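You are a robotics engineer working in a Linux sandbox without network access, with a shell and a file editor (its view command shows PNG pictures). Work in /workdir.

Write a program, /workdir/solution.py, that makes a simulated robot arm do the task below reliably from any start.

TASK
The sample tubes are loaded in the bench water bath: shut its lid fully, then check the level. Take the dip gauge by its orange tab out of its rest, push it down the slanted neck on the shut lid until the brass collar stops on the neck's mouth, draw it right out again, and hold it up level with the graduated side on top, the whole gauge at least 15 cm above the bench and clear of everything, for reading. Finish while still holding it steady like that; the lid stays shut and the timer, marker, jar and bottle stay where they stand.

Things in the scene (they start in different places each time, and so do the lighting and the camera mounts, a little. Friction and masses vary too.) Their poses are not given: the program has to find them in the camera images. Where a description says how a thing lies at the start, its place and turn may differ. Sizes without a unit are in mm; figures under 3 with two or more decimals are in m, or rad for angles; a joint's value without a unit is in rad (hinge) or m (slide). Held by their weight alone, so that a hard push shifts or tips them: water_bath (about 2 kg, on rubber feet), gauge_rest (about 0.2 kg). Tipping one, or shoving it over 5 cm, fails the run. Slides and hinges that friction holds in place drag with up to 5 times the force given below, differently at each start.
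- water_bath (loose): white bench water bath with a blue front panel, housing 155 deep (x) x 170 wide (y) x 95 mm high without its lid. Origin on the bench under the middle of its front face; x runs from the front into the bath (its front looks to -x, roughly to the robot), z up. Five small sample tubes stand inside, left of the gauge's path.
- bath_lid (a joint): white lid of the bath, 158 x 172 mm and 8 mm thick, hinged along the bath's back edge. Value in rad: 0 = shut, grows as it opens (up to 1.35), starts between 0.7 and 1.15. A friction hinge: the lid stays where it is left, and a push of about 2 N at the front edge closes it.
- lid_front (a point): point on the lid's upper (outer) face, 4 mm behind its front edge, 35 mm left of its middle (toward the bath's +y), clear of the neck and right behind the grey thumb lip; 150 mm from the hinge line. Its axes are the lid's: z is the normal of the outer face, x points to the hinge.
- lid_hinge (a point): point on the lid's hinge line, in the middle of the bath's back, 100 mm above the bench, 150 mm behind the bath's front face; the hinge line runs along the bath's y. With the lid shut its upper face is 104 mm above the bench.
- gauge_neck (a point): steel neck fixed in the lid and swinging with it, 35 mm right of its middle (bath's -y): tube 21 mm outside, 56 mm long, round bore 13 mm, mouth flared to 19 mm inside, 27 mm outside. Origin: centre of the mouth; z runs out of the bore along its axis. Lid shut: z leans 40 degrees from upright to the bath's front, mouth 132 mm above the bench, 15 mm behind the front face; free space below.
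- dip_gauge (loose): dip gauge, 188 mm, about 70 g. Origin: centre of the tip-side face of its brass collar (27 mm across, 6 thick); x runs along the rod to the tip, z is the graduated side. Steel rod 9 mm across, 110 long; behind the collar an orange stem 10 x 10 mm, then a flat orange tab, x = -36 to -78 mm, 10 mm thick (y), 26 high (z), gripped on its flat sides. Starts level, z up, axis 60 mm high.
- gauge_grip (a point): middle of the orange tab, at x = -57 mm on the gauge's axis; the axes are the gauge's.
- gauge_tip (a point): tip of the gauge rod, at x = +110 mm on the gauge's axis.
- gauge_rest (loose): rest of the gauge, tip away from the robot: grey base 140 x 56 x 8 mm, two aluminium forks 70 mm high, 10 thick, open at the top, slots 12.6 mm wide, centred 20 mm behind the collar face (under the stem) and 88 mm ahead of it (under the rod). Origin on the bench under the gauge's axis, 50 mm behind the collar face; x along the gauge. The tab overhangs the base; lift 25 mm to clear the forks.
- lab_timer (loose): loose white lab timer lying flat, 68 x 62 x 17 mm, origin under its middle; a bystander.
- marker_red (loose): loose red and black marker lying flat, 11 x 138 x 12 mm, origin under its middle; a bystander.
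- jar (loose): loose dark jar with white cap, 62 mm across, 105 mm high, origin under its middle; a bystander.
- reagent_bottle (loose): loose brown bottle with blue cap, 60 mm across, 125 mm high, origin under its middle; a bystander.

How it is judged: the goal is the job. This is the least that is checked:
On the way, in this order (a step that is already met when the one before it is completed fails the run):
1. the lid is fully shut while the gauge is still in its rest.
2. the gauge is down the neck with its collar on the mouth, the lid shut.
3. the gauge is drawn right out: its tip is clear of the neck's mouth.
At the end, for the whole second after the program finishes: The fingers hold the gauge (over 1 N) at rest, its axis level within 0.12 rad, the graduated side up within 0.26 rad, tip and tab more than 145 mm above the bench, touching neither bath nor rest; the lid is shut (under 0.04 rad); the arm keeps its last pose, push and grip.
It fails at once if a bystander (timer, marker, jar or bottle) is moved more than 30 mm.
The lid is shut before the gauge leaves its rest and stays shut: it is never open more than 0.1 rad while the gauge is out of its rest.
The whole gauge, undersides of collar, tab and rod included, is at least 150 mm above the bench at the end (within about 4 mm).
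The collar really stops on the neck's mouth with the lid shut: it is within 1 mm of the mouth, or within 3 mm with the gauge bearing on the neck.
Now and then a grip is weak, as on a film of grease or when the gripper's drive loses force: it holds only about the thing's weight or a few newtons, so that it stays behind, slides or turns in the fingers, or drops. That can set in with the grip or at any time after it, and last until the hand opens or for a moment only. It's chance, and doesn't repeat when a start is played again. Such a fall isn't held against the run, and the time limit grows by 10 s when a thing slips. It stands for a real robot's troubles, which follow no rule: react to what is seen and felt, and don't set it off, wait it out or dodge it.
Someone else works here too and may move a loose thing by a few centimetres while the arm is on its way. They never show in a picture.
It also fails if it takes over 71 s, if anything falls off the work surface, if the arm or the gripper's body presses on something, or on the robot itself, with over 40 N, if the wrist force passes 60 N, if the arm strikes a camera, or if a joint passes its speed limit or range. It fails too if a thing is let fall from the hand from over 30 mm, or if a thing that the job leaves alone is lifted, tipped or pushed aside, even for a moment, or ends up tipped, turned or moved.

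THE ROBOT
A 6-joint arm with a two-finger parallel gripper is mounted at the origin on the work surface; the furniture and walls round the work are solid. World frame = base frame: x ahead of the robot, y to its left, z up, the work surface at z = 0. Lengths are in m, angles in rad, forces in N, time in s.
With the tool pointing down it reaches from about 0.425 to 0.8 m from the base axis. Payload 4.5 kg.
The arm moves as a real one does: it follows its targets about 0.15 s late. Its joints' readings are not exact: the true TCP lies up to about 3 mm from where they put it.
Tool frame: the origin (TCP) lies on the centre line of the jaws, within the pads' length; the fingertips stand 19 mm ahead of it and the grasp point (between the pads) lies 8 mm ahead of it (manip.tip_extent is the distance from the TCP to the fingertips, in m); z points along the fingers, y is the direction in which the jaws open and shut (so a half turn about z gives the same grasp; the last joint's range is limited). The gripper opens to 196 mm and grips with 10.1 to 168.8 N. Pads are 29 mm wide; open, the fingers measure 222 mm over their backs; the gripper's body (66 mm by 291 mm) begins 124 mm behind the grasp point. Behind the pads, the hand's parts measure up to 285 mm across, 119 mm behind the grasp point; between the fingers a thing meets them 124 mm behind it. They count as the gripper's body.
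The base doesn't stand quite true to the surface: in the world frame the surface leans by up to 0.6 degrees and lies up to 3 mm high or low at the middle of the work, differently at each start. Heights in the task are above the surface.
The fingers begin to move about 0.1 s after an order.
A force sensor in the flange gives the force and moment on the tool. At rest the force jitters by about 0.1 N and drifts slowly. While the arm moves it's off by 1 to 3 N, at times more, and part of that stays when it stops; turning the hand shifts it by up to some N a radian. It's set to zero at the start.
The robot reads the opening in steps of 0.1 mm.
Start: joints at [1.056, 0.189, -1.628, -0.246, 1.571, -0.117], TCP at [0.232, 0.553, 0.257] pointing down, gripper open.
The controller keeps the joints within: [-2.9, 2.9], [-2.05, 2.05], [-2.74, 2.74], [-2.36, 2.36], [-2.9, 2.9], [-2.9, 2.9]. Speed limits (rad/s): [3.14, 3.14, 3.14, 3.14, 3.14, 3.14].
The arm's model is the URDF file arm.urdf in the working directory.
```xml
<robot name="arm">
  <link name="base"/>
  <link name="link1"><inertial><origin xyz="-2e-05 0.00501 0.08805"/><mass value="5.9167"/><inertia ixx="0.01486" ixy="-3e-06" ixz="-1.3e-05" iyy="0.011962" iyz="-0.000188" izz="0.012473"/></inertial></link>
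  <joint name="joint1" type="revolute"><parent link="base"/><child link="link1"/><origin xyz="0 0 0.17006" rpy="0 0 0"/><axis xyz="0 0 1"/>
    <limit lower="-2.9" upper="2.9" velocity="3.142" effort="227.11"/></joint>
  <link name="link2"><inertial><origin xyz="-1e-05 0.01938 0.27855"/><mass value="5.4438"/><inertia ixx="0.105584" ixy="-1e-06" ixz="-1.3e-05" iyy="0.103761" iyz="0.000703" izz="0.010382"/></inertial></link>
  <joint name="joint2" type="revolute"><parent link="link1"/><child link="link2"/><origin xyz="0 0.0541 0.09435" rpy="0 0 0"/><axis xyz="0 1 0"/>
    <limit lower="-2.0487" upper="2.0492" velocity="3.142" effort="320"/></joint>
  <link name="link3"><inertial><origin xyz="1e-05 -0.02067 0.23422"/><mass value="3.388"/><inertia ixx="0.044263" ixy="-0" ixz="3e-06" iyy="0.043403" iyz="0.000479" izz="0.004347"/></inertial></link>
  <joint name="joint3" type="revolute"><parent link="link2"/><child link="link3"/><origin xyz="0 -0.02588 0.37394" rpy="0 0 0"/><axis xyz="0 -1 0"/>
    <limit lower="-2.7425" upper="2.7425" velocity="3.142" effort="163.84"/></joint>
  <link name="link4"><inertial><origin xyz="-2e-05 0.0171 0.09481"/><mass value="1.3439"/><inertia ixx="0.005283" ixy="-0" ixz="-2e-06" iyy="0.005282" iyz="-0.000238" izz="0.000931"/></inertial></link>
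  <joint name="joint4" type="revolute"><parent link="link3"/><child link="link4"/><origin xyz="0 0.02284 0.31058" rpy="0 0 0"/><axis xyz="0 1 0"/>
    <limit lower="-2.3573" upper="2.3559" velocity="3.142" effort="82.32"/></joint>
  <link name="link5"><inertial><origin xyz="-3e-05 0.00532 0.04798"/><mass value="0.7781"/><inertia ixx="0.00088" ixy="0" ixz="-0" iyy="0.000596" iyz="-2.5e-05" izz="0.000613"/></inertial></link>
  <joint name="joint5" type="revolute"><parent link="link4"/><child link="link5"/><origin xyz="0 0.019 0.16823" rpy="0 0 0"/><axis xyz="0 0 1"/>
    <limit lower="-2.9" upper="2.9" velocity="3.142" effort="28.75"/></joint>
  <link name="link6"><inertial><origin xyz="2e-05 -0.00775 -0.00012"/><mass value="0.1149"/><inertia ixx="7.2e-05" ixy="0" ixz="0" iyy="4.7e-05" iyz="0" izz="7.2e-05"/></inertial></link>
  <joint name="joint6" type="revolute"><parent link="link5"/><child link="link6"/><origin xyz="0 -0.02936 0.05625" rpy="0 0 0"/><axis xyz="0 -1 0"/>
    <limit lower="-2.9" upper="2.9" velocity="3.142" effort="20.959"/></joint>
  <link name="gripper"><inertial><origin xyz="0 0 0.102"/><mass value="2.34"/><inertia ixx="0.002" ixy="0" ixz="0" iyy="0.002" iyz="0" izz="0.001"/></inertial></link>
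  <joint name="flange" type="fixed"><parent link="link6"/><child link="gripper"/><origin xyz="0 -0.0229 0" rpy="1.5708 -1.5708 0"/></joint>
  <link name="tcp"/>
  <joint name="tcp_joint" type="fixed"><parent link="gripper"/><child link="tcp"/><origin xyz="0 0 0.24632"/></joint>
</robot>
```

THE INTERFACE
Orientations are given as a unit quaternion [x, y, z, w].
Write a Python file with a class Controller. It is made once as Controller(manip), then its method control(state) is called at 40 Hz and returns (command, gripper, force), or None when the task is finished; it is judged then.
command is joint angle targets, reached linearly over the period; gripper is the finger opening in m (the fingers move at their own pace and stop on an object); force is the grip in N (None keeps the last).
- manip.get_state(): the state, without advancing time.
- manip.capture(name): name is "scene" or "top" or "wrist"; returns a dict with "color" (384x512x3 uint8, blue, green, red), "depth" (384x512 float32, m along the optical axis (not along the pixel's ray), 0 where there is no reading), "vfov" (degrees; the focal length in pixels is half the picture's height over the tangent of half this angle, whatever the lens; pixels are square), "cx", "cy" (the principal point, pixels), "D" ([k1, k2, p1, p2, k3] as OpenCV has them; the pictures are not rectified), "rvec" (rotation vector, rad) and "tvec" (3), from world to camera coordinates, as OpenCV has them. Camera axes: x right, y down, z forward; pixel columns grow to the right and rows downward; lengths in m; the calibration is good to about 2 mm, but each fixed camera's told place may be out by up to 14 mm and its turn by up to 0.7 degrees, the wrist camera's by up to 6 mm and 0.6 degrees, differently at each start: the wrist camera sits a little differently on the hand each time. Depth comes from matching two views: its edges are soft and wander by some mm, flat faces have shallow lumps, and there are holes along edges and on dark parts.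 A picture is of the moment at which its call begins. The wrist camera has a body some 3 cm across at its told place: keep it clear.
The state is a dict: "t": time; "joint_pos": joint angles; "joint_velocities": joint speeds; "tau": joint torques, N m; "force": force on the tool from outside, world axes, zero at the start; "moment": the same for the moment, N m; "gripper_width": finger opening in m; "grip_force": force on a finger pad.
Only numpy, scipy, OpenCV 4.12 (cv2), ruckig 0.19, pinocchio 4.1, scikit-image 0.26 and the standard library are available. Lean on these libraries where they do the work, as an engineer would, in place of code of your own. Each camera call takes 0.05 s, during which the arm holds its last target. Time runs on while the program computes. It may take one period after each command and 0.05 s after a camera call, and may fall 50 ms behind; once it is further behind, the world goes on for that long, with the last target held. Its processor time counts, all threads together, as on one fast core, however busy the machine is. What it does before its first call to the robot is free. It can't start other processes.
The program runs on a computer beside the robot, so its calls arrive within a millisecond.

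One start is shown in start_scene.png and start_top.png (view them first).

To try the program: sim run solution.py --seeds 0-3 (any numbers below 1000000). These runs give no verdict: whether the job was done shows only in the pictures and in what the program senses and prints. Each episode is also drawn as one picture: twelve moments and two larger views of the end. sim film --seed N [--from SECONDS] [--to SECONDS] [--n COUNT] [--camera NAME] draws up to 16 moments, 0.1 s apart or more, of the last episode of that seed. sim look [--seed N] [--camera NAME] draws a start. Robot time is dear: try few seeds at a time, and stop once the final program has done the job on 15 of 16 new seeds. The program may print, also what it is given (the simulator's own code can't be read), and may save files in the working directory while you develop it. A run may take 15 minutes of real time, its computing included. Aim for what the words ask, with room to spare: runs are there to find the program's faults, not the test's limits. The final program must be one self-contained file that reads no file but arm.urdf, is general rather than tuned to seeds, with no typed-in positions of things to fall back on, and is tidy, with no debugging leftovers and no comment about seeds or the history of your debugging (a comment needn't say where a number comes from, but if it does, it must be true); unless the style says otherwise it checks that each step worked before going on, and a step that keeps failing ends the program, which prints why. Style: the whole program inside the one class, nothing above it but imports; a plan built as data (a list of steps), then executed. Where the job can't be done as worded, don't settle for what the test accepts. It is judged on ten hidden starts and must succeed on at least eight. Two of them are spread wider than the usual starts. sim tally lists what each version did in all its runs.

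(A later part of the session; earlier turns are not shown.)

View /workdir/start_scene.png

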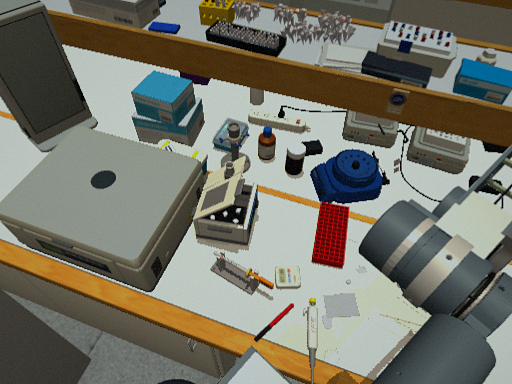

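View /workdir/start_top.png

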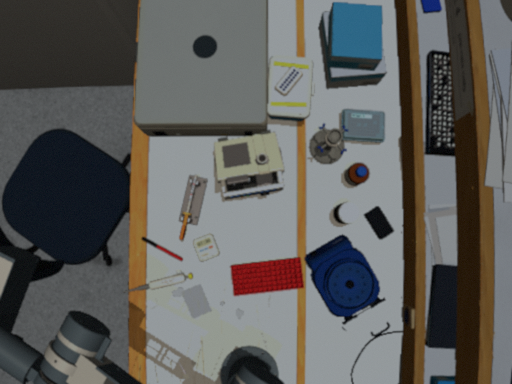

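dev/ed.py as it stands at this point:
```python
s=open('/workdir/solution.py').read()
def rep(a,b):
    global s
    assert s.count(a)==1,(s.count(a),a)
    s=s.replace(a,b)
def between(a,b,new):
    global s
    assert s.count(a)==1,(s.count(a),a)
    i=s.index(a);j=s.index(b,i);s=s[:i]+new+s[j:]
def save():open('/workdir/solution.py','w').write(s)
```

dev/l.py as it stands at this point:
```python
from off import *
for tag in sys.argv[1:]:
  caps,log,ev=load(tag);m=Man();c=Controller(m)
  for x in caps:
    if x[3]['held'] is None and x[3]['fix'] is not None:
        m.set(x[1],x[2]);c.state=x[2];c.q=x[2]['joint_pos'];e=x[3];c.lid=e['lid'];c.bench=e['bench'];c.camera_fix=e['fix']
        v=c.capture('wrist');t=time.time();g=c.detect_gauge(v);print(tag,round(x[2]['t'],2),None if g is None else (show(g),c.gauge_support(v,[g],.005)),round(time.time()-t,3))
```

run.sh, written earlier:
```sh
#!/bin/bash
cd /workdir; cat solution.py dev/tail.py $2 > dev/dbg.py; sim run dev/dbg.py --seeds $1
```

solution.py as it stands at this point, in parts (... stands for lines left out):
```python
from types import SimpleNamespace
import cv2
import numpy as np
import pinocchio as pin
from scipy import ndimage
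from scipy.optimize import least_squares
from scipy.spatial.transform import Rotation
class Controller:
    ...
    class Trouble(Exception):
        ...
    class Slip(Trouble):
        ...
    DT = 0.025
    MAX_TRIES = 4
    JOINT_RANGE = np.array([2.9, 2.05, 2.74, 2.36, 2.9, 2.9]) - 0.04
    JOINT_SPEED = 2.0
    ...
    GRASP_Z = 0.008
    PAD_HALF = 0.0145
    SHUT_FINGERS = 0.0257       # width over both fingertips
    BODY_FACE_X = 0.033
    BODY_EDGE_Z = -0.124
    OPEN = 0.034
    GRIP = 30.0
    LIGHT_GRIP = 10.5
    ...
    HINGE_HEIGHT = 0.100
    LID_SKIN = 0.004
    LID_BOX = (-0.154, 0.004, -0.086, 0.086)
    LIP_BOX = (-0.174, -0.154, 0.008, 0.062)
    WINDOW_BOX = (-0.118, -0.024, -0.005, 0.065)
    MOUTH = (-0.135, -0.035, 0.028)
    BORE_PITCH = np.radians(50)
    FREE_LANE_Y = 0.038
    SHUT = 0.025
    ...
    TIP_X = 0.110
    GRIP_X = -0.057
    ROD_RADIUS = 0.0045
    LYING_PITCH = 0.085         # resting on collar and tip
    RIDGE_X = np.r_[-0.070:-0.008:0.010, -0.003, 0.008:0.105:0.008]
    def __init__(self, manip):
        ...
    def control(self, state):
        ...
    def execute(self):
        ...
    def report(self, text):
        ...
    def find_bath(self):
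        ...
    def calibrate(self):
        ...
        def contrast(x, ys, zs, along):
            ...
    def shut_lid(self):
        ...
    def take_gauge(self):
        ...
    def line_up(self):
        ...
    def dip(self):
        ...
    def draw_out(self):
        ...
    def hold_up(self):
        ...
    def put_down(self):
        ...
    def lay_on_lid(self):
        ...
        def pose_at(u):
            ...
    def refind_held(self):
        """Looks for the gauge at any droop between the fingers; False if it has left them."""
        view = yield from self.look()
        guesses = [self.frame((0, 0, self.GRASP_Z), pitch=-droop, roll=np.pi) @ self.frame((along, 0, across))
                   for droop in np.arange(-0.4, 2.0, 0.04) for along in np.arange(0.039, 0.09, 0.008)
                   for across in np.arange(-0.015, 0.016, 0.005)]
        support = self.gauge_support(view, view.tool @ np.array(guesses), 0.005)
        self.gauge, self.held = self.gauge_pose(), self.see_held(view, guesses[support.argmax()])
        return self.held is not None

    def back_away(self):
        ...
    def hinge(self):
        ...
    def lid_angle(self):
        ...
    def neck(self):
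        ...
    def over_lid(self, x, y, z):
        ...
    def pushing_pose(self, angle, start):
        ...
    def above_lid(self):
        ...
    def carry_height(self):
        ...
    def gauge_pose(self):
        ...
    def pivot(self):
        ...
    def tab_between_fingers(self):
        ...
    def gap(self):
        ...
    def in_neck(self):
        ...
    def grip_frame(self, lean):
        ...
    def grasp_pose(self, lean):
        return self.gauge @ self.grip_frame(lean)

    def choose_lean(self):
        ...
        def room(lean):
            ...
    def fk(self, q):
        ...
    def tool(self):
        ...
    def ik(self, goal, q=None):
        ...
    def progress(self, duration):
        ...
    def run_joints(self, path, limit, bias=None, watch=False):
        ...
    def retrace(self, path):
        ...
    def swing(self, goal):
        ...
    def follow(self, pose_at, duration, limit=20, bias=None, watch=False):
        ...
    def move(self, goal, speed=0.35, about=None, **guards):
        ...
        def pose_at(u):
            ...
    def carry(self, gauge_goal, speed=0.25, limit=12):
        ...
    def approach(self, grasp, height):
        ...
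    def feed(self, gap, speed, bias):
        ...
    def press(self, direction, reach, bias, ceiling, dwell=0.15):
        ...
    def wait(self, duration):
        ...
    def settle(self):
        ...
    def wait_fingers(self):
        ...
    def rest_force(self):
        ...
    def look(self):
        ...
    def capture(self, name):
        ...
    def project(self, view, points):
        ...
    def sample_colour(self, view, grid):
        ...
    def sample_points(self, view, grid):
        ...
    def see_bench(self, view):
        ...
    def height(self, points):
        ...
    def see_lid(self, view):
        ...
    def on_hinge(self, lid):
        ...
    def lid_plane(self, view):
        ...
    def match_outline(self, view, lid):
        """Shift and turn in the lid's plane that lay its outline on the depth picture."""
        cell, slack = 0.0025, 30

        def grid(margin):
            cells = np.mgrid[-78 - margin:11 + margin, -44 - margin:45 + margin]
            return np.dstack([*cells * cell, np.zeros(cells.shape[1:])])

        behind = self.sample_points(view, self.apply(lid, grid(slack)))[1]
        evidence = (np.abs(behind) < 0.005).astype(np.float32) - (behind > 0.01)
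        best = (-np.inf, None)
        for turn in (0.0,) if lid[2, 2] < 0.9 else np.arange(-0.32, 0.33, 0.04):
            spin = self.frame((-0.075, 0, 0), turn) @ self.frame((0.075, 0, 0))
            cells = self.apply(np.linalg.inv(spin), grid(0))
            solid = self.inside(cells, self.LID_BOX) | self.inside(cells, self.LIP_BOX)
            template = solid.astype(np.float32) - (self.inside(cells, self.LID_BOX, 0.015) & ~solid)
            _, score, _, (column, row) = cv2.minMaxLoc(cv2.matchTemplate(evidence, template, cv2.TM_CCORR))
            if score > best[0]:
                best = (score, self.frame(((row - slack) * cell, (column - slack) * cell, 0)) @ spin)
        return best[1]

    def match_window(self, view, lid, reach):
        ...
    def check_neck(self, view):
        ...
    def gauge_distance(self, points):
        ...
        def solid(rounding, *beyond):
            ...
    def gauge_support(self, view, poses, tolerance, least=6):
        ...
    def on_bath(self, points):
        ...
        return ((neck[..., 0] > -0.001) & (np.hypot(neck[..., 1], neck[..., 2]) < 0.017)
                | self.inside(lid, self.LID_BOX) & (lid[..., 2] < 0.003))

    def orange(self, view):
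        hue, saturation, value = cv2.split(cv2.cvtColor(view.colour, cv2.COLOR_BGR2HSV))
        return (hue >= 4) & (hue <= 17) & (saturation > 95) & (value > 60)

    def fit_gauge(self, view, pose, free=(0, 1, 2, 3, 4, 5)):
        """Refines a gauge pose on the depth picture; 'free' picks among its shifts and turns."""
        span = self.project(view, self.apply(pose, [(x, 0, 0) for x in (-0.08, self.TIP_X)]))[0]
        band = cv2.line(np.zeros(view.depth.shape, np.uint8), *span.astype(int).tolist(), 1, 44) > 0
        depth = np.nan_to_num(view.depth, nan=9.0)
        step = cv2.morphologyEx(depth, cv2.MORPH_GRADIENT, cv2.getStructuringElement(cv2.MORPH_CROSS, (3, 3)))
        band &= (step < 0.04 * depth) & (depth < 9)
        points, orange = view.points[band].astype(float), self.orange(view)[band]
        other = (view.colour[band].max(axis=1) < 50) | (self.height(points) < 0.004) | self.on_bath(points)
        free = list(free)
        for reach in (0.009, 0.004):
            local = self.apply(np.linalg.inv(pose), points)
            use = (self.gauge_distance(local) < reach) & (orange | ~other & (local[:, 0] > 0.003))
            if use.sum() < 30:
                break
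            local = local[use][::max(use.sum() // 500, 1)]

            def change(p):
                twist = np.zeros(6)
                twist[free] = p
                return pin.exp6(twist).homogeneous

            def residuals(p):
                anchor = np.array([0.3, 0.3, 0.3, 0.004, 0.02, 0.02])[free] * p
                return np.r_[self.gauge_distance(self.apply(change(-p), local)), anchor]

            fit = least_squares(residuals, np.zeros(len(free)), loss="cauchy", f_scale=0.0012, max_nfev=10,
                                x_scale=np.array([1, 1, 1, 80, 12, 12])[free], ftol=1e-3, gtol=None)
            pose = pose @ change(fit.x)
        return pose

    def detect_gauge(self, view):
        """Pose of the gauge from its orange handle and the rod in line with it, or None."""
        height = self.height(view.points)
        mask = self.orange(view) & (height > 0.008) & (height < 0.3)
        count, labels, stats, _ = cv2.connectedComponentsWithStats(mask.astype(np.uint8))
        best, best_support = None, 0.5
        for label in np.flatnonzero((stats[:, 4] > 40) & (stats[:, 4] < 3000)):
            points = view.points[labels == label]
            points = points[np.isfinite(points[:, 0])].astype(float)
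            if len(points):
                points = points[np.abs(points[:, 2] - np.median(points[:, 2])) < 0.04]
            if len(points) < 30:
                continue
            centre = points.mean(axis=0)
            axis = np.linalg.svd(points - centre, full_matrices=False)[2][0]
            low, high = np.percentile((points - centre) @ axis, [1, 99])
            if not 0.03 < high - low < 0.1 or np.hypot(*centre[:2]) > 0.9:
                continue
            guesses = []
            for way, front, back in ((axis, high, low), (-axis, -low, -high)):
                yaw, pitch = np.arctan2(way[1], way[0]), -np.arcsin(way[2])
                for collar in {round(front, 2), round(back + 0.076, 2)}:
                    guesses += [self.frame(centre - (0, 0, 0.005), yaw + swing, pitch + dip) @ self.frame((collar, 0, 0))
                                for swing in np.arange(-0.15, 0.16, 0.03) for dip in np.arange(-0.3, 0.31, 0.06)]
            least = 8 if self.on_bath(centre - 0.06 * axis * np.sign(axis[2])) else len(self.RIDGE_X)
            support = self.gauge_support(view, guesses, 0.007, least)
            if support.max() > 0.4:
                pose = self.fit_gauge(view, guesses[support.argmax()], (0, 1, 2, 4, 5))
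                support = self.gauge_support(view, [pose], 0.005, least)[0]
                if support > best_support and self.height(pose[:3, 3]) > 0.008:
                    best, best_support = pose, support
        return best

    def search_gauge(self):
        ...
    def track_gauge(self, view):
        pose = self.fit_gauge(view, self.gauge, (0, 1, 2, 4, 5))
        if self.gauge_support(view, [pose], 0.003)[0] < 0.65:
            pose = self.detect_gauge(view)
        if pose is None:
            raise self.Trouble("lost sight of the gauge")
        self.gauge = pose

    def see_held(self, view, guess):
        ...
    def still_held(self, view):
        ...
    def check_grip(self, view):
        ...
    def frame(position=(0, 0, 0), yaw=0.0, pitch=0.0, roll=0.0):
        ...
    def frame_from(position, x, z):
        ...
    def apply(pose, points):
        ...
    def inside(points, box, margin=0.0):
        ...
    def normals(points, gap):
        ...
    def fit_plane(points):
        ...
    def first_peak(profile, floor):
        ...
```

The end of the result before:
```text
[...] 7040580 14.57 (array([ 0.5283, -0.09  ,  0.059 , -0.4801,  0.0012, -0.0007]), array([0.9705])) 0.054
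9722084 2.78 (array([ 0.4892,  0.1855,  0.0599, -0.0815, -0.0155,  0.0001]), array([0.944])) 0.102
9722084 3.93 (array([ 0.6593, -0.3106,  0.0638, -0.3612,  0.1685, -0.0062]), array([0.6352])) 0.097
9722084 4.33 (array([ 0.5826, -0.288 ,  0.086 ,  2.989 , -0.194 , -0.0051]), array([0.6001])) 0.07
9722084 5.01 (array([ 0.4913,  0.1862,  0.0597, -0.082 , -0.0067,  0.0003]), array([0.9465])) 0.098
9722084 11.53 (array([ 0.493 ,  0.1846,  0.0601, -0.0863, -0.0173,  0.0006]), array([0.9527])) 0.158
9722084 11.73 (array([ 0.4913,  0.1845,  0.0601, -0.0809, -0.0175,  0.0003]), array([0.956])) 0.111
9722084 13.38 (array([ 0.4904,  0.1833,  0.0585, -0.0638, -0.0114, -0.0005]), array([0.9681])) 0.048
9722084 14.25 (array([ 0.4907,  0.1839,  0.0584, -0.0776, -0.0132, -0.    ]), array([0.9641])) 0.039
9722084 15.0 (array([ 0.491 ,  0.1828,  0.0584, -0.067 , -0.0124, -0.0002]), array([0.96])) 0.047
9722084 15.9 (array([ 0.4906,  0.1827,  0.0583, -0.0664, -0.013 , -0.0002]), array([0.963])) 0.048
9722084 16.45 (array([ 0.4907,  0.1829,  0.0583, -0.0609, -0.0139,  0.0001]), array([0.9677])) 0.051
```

```bash
cd /workdir/dev; python3 - <<'E'
from ed import *
between("    def fit_gauge(","    def detect_gauge",'''    def fit_gauge(self, view, pose, free=(0, 1, 2, 3, 4, 5)):
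        """Refines a gauge pose on the depth picture; 'free' picks among its three shifts and three turns."""
        span = self.project(view, self.apply(pose, [(x, 0, 0) for x in (-0.08, self.TIP_X)]))[0]
        band = cv2.line(np.zeros(view.depth.shape, np.uint8), *span.astype(int).tolist(), 1, 44) > 0
        depth = np.nan_to_num(view.depth, nan=9.0)
        step = cv2.morphologyEx(depth, cv2.MORPH_GRADIENT, cv2.getStructuringElement(cv2.MORPH_CROSS, (3, 3)))
        band &= (step < 0.04 * depth) & (self.height(view.points) > 0.004)
        points, orange = view.points[band].astype(float), self.orange(view)[band]
        other = (view.colour[band].max(axis=1) < 50) | self.on_bath(points)
        free = list(free)

        def misfit(change, local):
            return np.log1p((self.gauge_distance(self.apply(np.linalg.inv(change), local)) / 0.0015) ** 2).sum()

        def twist(p):
            full = np.zeros(6)
            full[free] = p
            return pin.exp6(full).homogeneous

        for reach in (0.010, 0.007, 0.004):
            local = self.apply(np.linalg.inv(pose), points)
            near = self.gauge_distance(local) < reach
            if reach == 0.007:
                # Slide and roll have side minima, so they are scanned on the handle.
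                handle = local[orange & (np.hypot(local[:, 1], local[:, 2]) < 0.018) & (np.abs(local[:, 0]) < 0.1)][::2]
                rolls = np.arange(-1.5, 1.6, 0.25) if 3 in free else [0.0]
                if len(handle) > 20:
                    pose = pose @ min((self.frame((x, 0, 0), roll=roll) for x in np.arange(-0.012, 0.013, 0.003)
                                       for roll in rolls), key=lambda change: misfit(change, handle))
                    local = self.apply(np.linalg.inv(pose), points)
                    near = self.gauge_distance(local) < reach
            use = near & (orange | ~other & (local[:, 0] > 0.003))
            if use.sum() < 30:
                break
            local = local[use][::max(use.sum() // 500, 1)]
            anchor = np.array([0.3, 0.3, 0.3, 0.004, 0.02, 0.02])[free]
            fit = least_squares(lambda p: np.r_[self.gauge_distance(self.apply(twist(-p), local)), anchor * p],
                                np.zeros(len(free)), loss="cauchy", f_scale=0.0012, max_nfev=10,
                                x_scale=np.array([1, 1, 1, 80, 12, 12])[free] * 0.004, ftol=1e-3, gtol=None)
            pose = pose @ twist(fit.x)
        return pose if 3 not in free or pose[2, 2] > 0 else pose @ self.frame(roll=np.pi)

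    def stands_out(self, view, pose):
        """Whether there is open space on both sides of the handle, as there is not on a bulky thing."""
        side = np.cross(pose[:3, 0], pose[:3, 3] - view.pose[:3, 3])
        side *= 0.02 / np.linalg.norm(side)
        axis = self.apply(pose, [(x, 0, 0) for x in np.arange(-0.075, -0.01, 0.005)])
        behind = self.sample_points(view, np.stack([axis + side, axis - side]))[1]
        return np.mean(np.abs(behind + 0.005) < 0.011) < 0.25

''')
rep('''guesses[support.argmax()], (0, 1, 2, 4, 5))''','''guesses[support.argmax()])''')
rep('''self.fit_gauge(view, self.gauge, (0, 1, 2, 4, 5))''','''self.fit_gauge(view, self.gauge)''')
rep("self.height(pose[:3, 3]) > 0.008:","self.height(pose[:3, 3]) > 0.008 and self.stands_out(view, pose):")
rep("best, best_support = None, 0.5","best, best_support = None, 0.55")
rep('''        return self.gauge @ self.grip_frame(lean)
''','''        """Tool pose at the tab. The hand follows the tab's roll only as far as it has room; the jaws do the rest."""
        roll = np.arctan2(self.gauge[2, 1], self.gauge[2, 2])
        room = 0.5 if self.in_neck() else 0.15
        excess = roll if abs(roll) < 0.2 else roll - np.clip(roll, -room, room)
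        return self.gauge @ self.frame(roll=-excess) @ self.grip_frame(lean)
''')
save()
E
cd ..; OMP_NUM_THREADS=1 python3 dev/l.py 6207914 6250527 7040580 9722084 | cut -c1-120
```

```text
6207914 1.88 (array([ 0.5331, -0.0157,  0.0617,  0.3946,  0.0013,  0.1601]), array([0.9133])) 0.116
6207914 3.05 None 0.005
6207914 9.39 (array([ 0.5313, -0.0177,  0.0618,  0.3833,  0.005 , -0.0639]), array([0.9381])) 0.098
6207914 9.65 (array([ 0.5301, -0.0144,  0.0629,  0.4172, -0.0293,  0.1089]), array([0.7069])) 0.098
6207914 14.55 None 0.113
6207914 15.38 None 0.101
6207914 21.07 (array([ 0.5345, -0.0191,  0.0638,  0.3854,  0.0013,  0.0879]), array([0.9618])) 0.105
6207914 22.0 (array([ 0.5346, -0.0193,  0.0636,  0.3926,  0.0023,  0.045 ]), array([0.9652])) 0.094
6207914 22.73 (array([ 0.5346, -0.0185,  0.0634,  0.3794,  0.0002, -0.1445]), array([0.9702])) 0.086
6207914 23.62 (array([ 0.5345, -0.0191,  0.0633,  0.393 ,  0.0005,  0.0558]), array([0.9749])) 0.097
6207914 24.15 (array([ 0.5348, -0.0189,  0.0633,  0.3907, -0.0006,  0.0979]), array([0.9659])) 0.086
6207914 24.7 (array([ 0.5344, -0.0192,  0.0633,  0.4066, -0.0003, -0.0413]), array([0.9525])) 0.094
6250527 1.82 (array([ 0.6069, -0.0444,  0.058 , -0.2024, -0.0078,  0.0347]), array([0.839])) 0.077
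6250527 2.84 (array([ 0.6053, -0.0448,  0.0586, -0.2062, -0.0085,  0.0146]), array([0.7938])) 0.076
6250527 9.36 (array([ 0.6068, -0.0415,  0.0596, -0.1619, -0.023 ,  0.01  ]), array([0.6302])) 0.082
6250527 9.56 (array([ 0.6063, -0.0442,  0.0588, -0.2168, -0.0112,  0.058 ]), array([0.8658])) 0.077
6250527 11.21 (array([ 0.6087, -0.0443,  0.0591, -0.2177, -0.0047, -0.1567]), array([0.9642])) 0.181
6250527 12.11 (array([ 0.6088, -0.044 ,  0.0592, -0.2059, -0.0037,  0.1128]), array([0.9677])) 0.188
6250527 12.78 (array([ 0.6088, -0.0442,  0.0592, -0.2045, -0.0058,  0.0954]), array([0.9649])) 0.213
6250527 13.66 (array([ 0.6088, -0.0439,  0.0592, -0.2034, -0.0057,  0.0717]), array([0.9712])) 0.119
6250527 14.21 (array([ 0.6085, -0.0444,  0.0593, -0.1976, -0.0046, -0.0952]), array([0.959])) 0.104
7040580 1.82 (array([ 0.5277, -0.0847,  0.0593, -0.4399, -0.0235,  0.0687]), array([0.6506])) 0.108
7040580 2.82 (array([ 0.5111, -0.1043,  0.0383, -1.6144,  0.6557, -1.2189]), array([0.78])) 0.112
7040580 9.54 None 0.097
7040580 9.74 (array([ 0.5258, -0.0869,  0.0586, -0.4873, -0.0027, -0.0293]), array([0.8418])) 0.114
7040580 11.52 (array([ 0.5287, -0.0892,  0.0597, -0.4908,  0.0022,  0.219 ]), array([0.9574])) 0.124
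7040580 12.42 (array([ 0.5288, -0.0892,  0.0593, -0.4858,  0.0021,  0.1986]), array([0.955])) 0.087
7040580 13.14 (array([ 0.5284, -0.0899,  0.0592, -0.4796,  0.0017, -0.2516]), array([0.9599])) 0.088
7040580 14.02 (array([ 0.5288, -0.0897,  0.0589, -0.4884,  0.0011,  0.1961]), array([0.9781])) 0.109
7040580 14.57 (array([ 0.5285, -0.0902,  0.0589, -0.4771,  0.001 ,  0.0103]), array([0.973])) 0.105
9722084 2.78 (array([ 0.4892,  0.1855,  0.06  , -0.0785, -0.016 , -0.0663]), array([0.9417])) 0.176
9722084 3.93 None 0.187
9722084 4.33 None 0.139
9722084 5.01 (array([ 0.4914,  0.186 ,  0.0596, -0.0804, -0.0072, -0.1162]), array([0.9467])) 0.184
9722084 11.53 (array([ 0.4929,  0.1845,  0.06  , -0.0845, -0.0172, -0.0554]), array([0.9517])) 0.215
9722084 11.73 (array([ 0.4914,  0.1844,  0.0601, -0.0807, -0.0174, -0.0137]), array([0.9603])) 0.226
9722084 13.38 (array([ 0.4903,  0.1835,  0.0585, -0.0665, -0.0115,  0.0402]), array([0.9688])) 0.101
9722084 14.25 (array([ 0.4908,  0.1838,  0.0584, -0.0749, -0.0129, -0.1382]), array([0.9643])) 0.088
9722084 15.0 (array([ 0.4915,  0.1835,  0.0584, -0.0751, -0.0124,  0.1207]), array([0.9685])) 0.103
9722084 15.9 (array([ 0.4907,  0.1832,  0.0583, -0.073 , -0.0131,  0.1033]), array([0.9699])) 0.126
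9722084 16.45 (array([ 0.4907,  0.1826,  0.0583, -0.0585, -0.0137, -0.0727]), array([0.9666])) 0.111
```

```bash
cd /workdir/dev; python3 - <<'E'
from ed import *
rep("centre - (0, 0, 0.005), yaw","centre + sunk, yaw")
rep('''            guesses = []
''','''            sunk = 0.006 * (centre - view.pose[:3, 3]) / np.linalg.norm(centre - view.pose[:3, 3])
            guesses = []
''')
rep("0.03 < high - low","0.045 < high - low")
between("            if support.max() > 0.4:","        return best\n",'''            for index in np.argsort(-support)[:4]:
                if support[index] > 0.4 and best_support < 0.75:
                    pose = self.fit_gauge(view, guesses[index])
                    share = self.gauge_support(view, [pose], 0.005, least)[0]
                    if share > best_support and self.height(pose[:3, 3]) > 0.008 and self.stands_out(view, pose):
                        best, best_support = pose, share
''')
rep("abs(roll) < 0.2 else","abs(roll) < 0.4 else")
save()
E
cd ..; OMP_NUM_THREADS=1 python3 dev/l.py 6207914 6250527 7040580 9722084 | cut -c1-120 | awk '$2<12'; rm data/r[19]*.pkl data/r8*; dev/run.sh 6-9
```

```text
6207914 1.88 (array([ 0.5314, -0.0162,  0.0617,  0.3968,  0.0011,  0.1605]), array([0.8947])) 0.103
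6207914 3.05 None 0.004
6207914 9.39 (array([ 0.5313, -0.0177,  0.0618,  0.3832,  0.0051, -0.0636]), array([0.9383])) 0.084
6207914 9.65 (array([ 0.5317, -0.0179,  0.0618,  0.3777,  0.0008, -0.0746]), array([0.9333])) 0.078
6250527 1.82 (array([ 0.6069, -0.0444,  0.058 , -0.2023, -0.0078,  0.0348]), array([0.839])) 0.124
6250527 2.84 (array([ 0.6052, -0.0447,  0.0586, -0.2062, -0.0085,  0.0142]), array([0.7938])) 0.11
6250527 9.36 (array([ 0.6059, -0.044 ,  0.0589, -0.2157, -0.0062,  0.0527]), array([0.8575])) 0.107
6250527 9.56 (array([ 0.6063, -0.0442,  0.0588, -0.2168, -0.0112,  0.058 ]), array([0.8658])) 0.119
6250527 11.21 (array([ 0.6087, -0.0443,  0.0591, -0.2177, -0.0047, -0.1567]), array([0.9642])) 0.277
7040580 1.82 (array([ 0.5257, -0.0871,  0.0585, -0.4859, -0.0038,  0.0354]), array([0.942])) 0.082
7040580 2.82 (array([ 0.511 , -0.1042,  0.0383, -1.6185,  0.6567, -1.2272]), array([0.782])) 0.291
7040580 9.54 (array([ 0.5262, -0.0866,  0.0584, -0.4864,  0.0024, -0.0316]), array([0.8496])) 0.166
7040580 9.74 (array([ 0.5257, -0.0869,  0.0587, -0.4873, -0.0026, -0.0294]), array([0.8356])) 0.085
7040580 11.52 (array([ 0.5287, -0.0891,  0.0597, -0.4914,  0.0022,  0.2229]), array([0.9569])) 0.086
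9722084 2.78 (array([ 0.4893,  0.1855,  0.06  , -0.0772, -0.0166, -0.0677]), array([0.942])) 0.518
9722084 3.93 None 0.838
9722084 4.33 None 0.359
9722084 5.01 (array([ 0.4914,  0.1859,  0.0596, -0.0807, -0.0072, -0.1171]), array([0.9468])) 0.42
9722084 11.53 (array([ 0.4928,  0.1845,  0.06  , -0.0846, -0.0172, -0.0554]), array([0.9517])) 0.537
9722084 11.73 (array([ 0.4912,  0.1845,  0.0601, -0.0807, -0.0176, -0.0112]), array([0.9566])) 0.46
seed 6: ran (38.63 s, 1.25 s of it while the program computed)
  peaks (forces smoothed over 0.04 s; joint_speed as a share of its limit): {'wrist_N': 17.42, 'joint_speed': 0.48}
  printed:
    [  0.0 s] find the bath
    [  0.0 s] calibrate the wrist camera
       lid 2.1 [640.6, 172.8, 232.9, -175.2, 72.0, 178.2] 1.005
    [  2.1 s] shut the lid
       lid 3.2 [640.6, 173.0, 232.8, -175.2, 71.9, 178.4] 1.009
       press True travel 2.5 peak 17.8 end [-10.4  -4.7  13.2]
       lid 10.1 [550.8, 161.5, 135.6, 7.6, 50.3, 1.1] -0.001
    [ 10.1 s] take the gauge
       gauge 11.8 [505.0, 47.9, 63.7, 13.3, 0.2, 3.1] 61.6
       gauge 12.7 [505.3, 48.2, 63.7, 12.9, 0.0, 7.3] 61.6
       gauge 13.4 [506.3, 48.3, 63.7, 13.1, 0.1, 7.1] 61.6
       gauge 14.3 [505.5, 47.7, 63.6, 13.2, -0.0, 3.4] 61.5
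       held 14.8 [55.6, -0.0, 13.0, 0.0, -5.0, 180.0] 0.0099 30.0
    [ 17.0 s] line up with the neck
       lid 19.0 [550.4, 161.8, 135.5, 7.3, 50.4, 1.2] 0.002
       lid 20.8 [550.8, 160.5, 135.3, 7.3, 49.2, 0.8] -0.02
    [ 22.1 s] push the gauge down
       press True travel 2.8 peak 9.2 end [-5.6 -2.1  6.7]
    [ 29.5 s] draw the gauge out
    [ 34.0 s] hold the gauge up
       lid 36.6 [550.4, 161.8, 135.5, 7.3, 50.4, 1.2] 0.002
    [ 37.0 s] done
    tag 2294942 fix [0.5, -1.5, 4.0, 0.2, 0.1, 0.0]
seed 7: ran (38.51 s, 0.43 s of it while the program computed)
  peaks (forces smoothed over 0.04 s; joint_speed as a share of its limit): {'wrist_N': 15.87, 'joint_speed': 0.46}
  printed:
    [  0.0 s] find the bath
    [  0.0 s] calibrate the wrist camera
       lid 1.9 [610.7, 160.4, 233.6, 170.4, 73.8, 177.9] 0.984
    [  1.9 s] shut the lid
       lid 3.0 [611.0, 162.8, 233.5, 170.5, 73.8, 177.9] 0.987
       press True travel 2.5 peak 16.6 end [-10.1  -2.9  12.6]
       lid 9.6 [525.1, 173.2, 136.0, -6.4, 49.8, 1.4] 0.0
    [  9.6 s] take the gauge
    [  9.8 s] take the gauge: out of reach: [0.626 0.311 0.106]
    [  9.8 s] take the gauge
       gauge 11.5 [534.5, 20.6, 62.4, 1.9, -0.4, 10.6] 60.6
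       gauge 12.4 [534.8, 20.8, 62.4, 2.0, -0.5, 5.4] 60.6
       gauge 13.1 [535.2, 20.5, 62.2, 2.2, -0.5, 3.7] 60.4
       gauge 14.0 [535.2, 20.6, 62.2, 2.5, -0.6, 2.6] 60.4
       held 14.5 [56.6, 0.0, 13.0, 0.0, -4.9, 180.0] 0.0099 30.0
    [ 16.7 s] line up with the neck
       lid 19.0 [524.7, 173.6, 135.9, -6.6, 49.9, 1.2] 0.001
       lid 20.7 [524.6, 172.4, 135.6, -6.7, 48.8, 1.0] -0.018
    [ 22.1 s] push the gauge down
       press True travel 3.5 peak 10.5 end [-6.3 -0.   7.4]
    [ 29.6 s] draw the gauge out
    [ 34.0 s] hold the gauge up
       lid 36.6 [525.0, 173.0, 135.8, -6.2, 49.8, 1.3] -0.0
    [ 37.0 s] done
    tag 8011879 fix [0.4, 1.5, 1.8, 0.4, 0.2, 0.0]
seed 8: ran (41.86 s, 1.18 s of it while the program computed)
  peaks (forces smoothed over 0.04 s; joint_speed as a share of its limit): {'wrist_N': 14.82, 'joint_speed': 0.45}; upsets: ['water_bath was moved 16 mm at 5.5 s']
  printed:
    [  0.0 s] find the bath
    [  0.0 s] calibrate the wrist camera
       lid 1.9 [508.8, 217.8, 227.2, 176.7, 80.1, -179.4] 0.869
    [  1.9 s] shut the lid
       lid 3.0 [509.6, 220.4, 226.8, 176.5, 80.0, -179.6] 0.869
       press True travel 6.0 peak 15.3 end [-8.7 -3.7 12. ]
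       lid 10.3 [446.7, 235.3, 135.0, -3.1, 50.0, 0.3] -0.002
    [ 10.3 s] take the gauge
       gauge 12.7 [587.4, -30.9, 62.1, -18.7, -0.0, -8.9] 58.9
       gauge 13.6 [587.0, -30.9, 61.7, -17.9, 0.0, -17.2] 58.5
       gauge 14.3 [587.2, -31.0, 61.4, -17.9, -0.1, -17.0] 58.2
       gauge 15.2 [587.6, -30.8, 61.2, -17.7, -0.2, 2.3] 58.0
       held 15.8 [56.3, 0.0, 18.3, 0.0, -9.9, 180.0] 0.0099 30.0
    [ 17.9 s] line up with the neck
       lid 21.6 [445.7, 236.8, 134.8, -3.9, 50.2, 0.1] 0.001
       lid 23.4 [445.9, 235.0, 134.6, -3.9, 49.4, 0.0] -0.013
    [ 24.7 s] push the gauge down
       press True travel 5.7 peak 11.1 end [-6.6 -0.9  8.6]
    [ 32.7 s] draw the gauge out
    [ 37.2 s] hold the gauge up
       lid 39.8 [446.4, 235.3, 134.7, -3.1, 50.2, 0.2] 0.0
    [ 40.2 s] done
    tag 6320257 fix [1.4, 1.7, 1.8, -0.2, 0.1, -0.0]
seed 9: ran (17.21 s, 0.81 s of it while the program computed)
  peaks (forces smoothed over 0.04 s; joint_speed as a share of its limit): {'wrist_N': 46.58, 'joint_speed': 0.39}; upsets: ['water_bath was moved 22 mm at 5.8 s']
  printed:
    [  0.0 s] find the bath
    [  0.0 s] calibrate the wrist camera
       lid 2.3 [617.8, 86.5, 218.8, 175.4, 76.2, -179.4] 0.934
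    [  2.3 s] shut the lid
       lid 3.3 [617.4, 86.5, 218.5, 175.5, 76.4, -179.4] 0.931
    [  7.5 s] shut the lid: the hand met something in its way
    [  7.5 s] shut the lid
    [  8.7 s] shut the lid: the lid's window is not clear in the picture
    [  8.7 s] shut the lid
       lid 9.1 [519.1, 81.8, 124.6, -4.0, 50.5, 0.4] 0.004
       lid 10.3 [517.8, 82.3, 124.8, -4.8, 50.3, 0.1] 0.0
    [ 12.7 s] shut the lid: the hand met something in its way
    [ 12.7 s] shut the lid
       lid 13.5 [519.7, 82.9, 124.8, -5.5, 50.4, 0.2] 0.002
    [ 15.8 s] shut the lid: the hand met something in its way
    [ 15.8 s] giving up: 'shut the lid' failed 4 times
    tag 6628301 fix [-0.6, -2.6, 8.5, 0.1, -0.4, -0.0]
seed 6 drawn, picture: /workdir/pics/film_12_6.png
seed 7 drawn, picture: /workdir/pics/film_12_7.png
seed 8 drawn, picture: /workdir/pics/film_12_8.png
seed 9 drawn, picture: /workdir/pics/film_12_9.png
4 run
```

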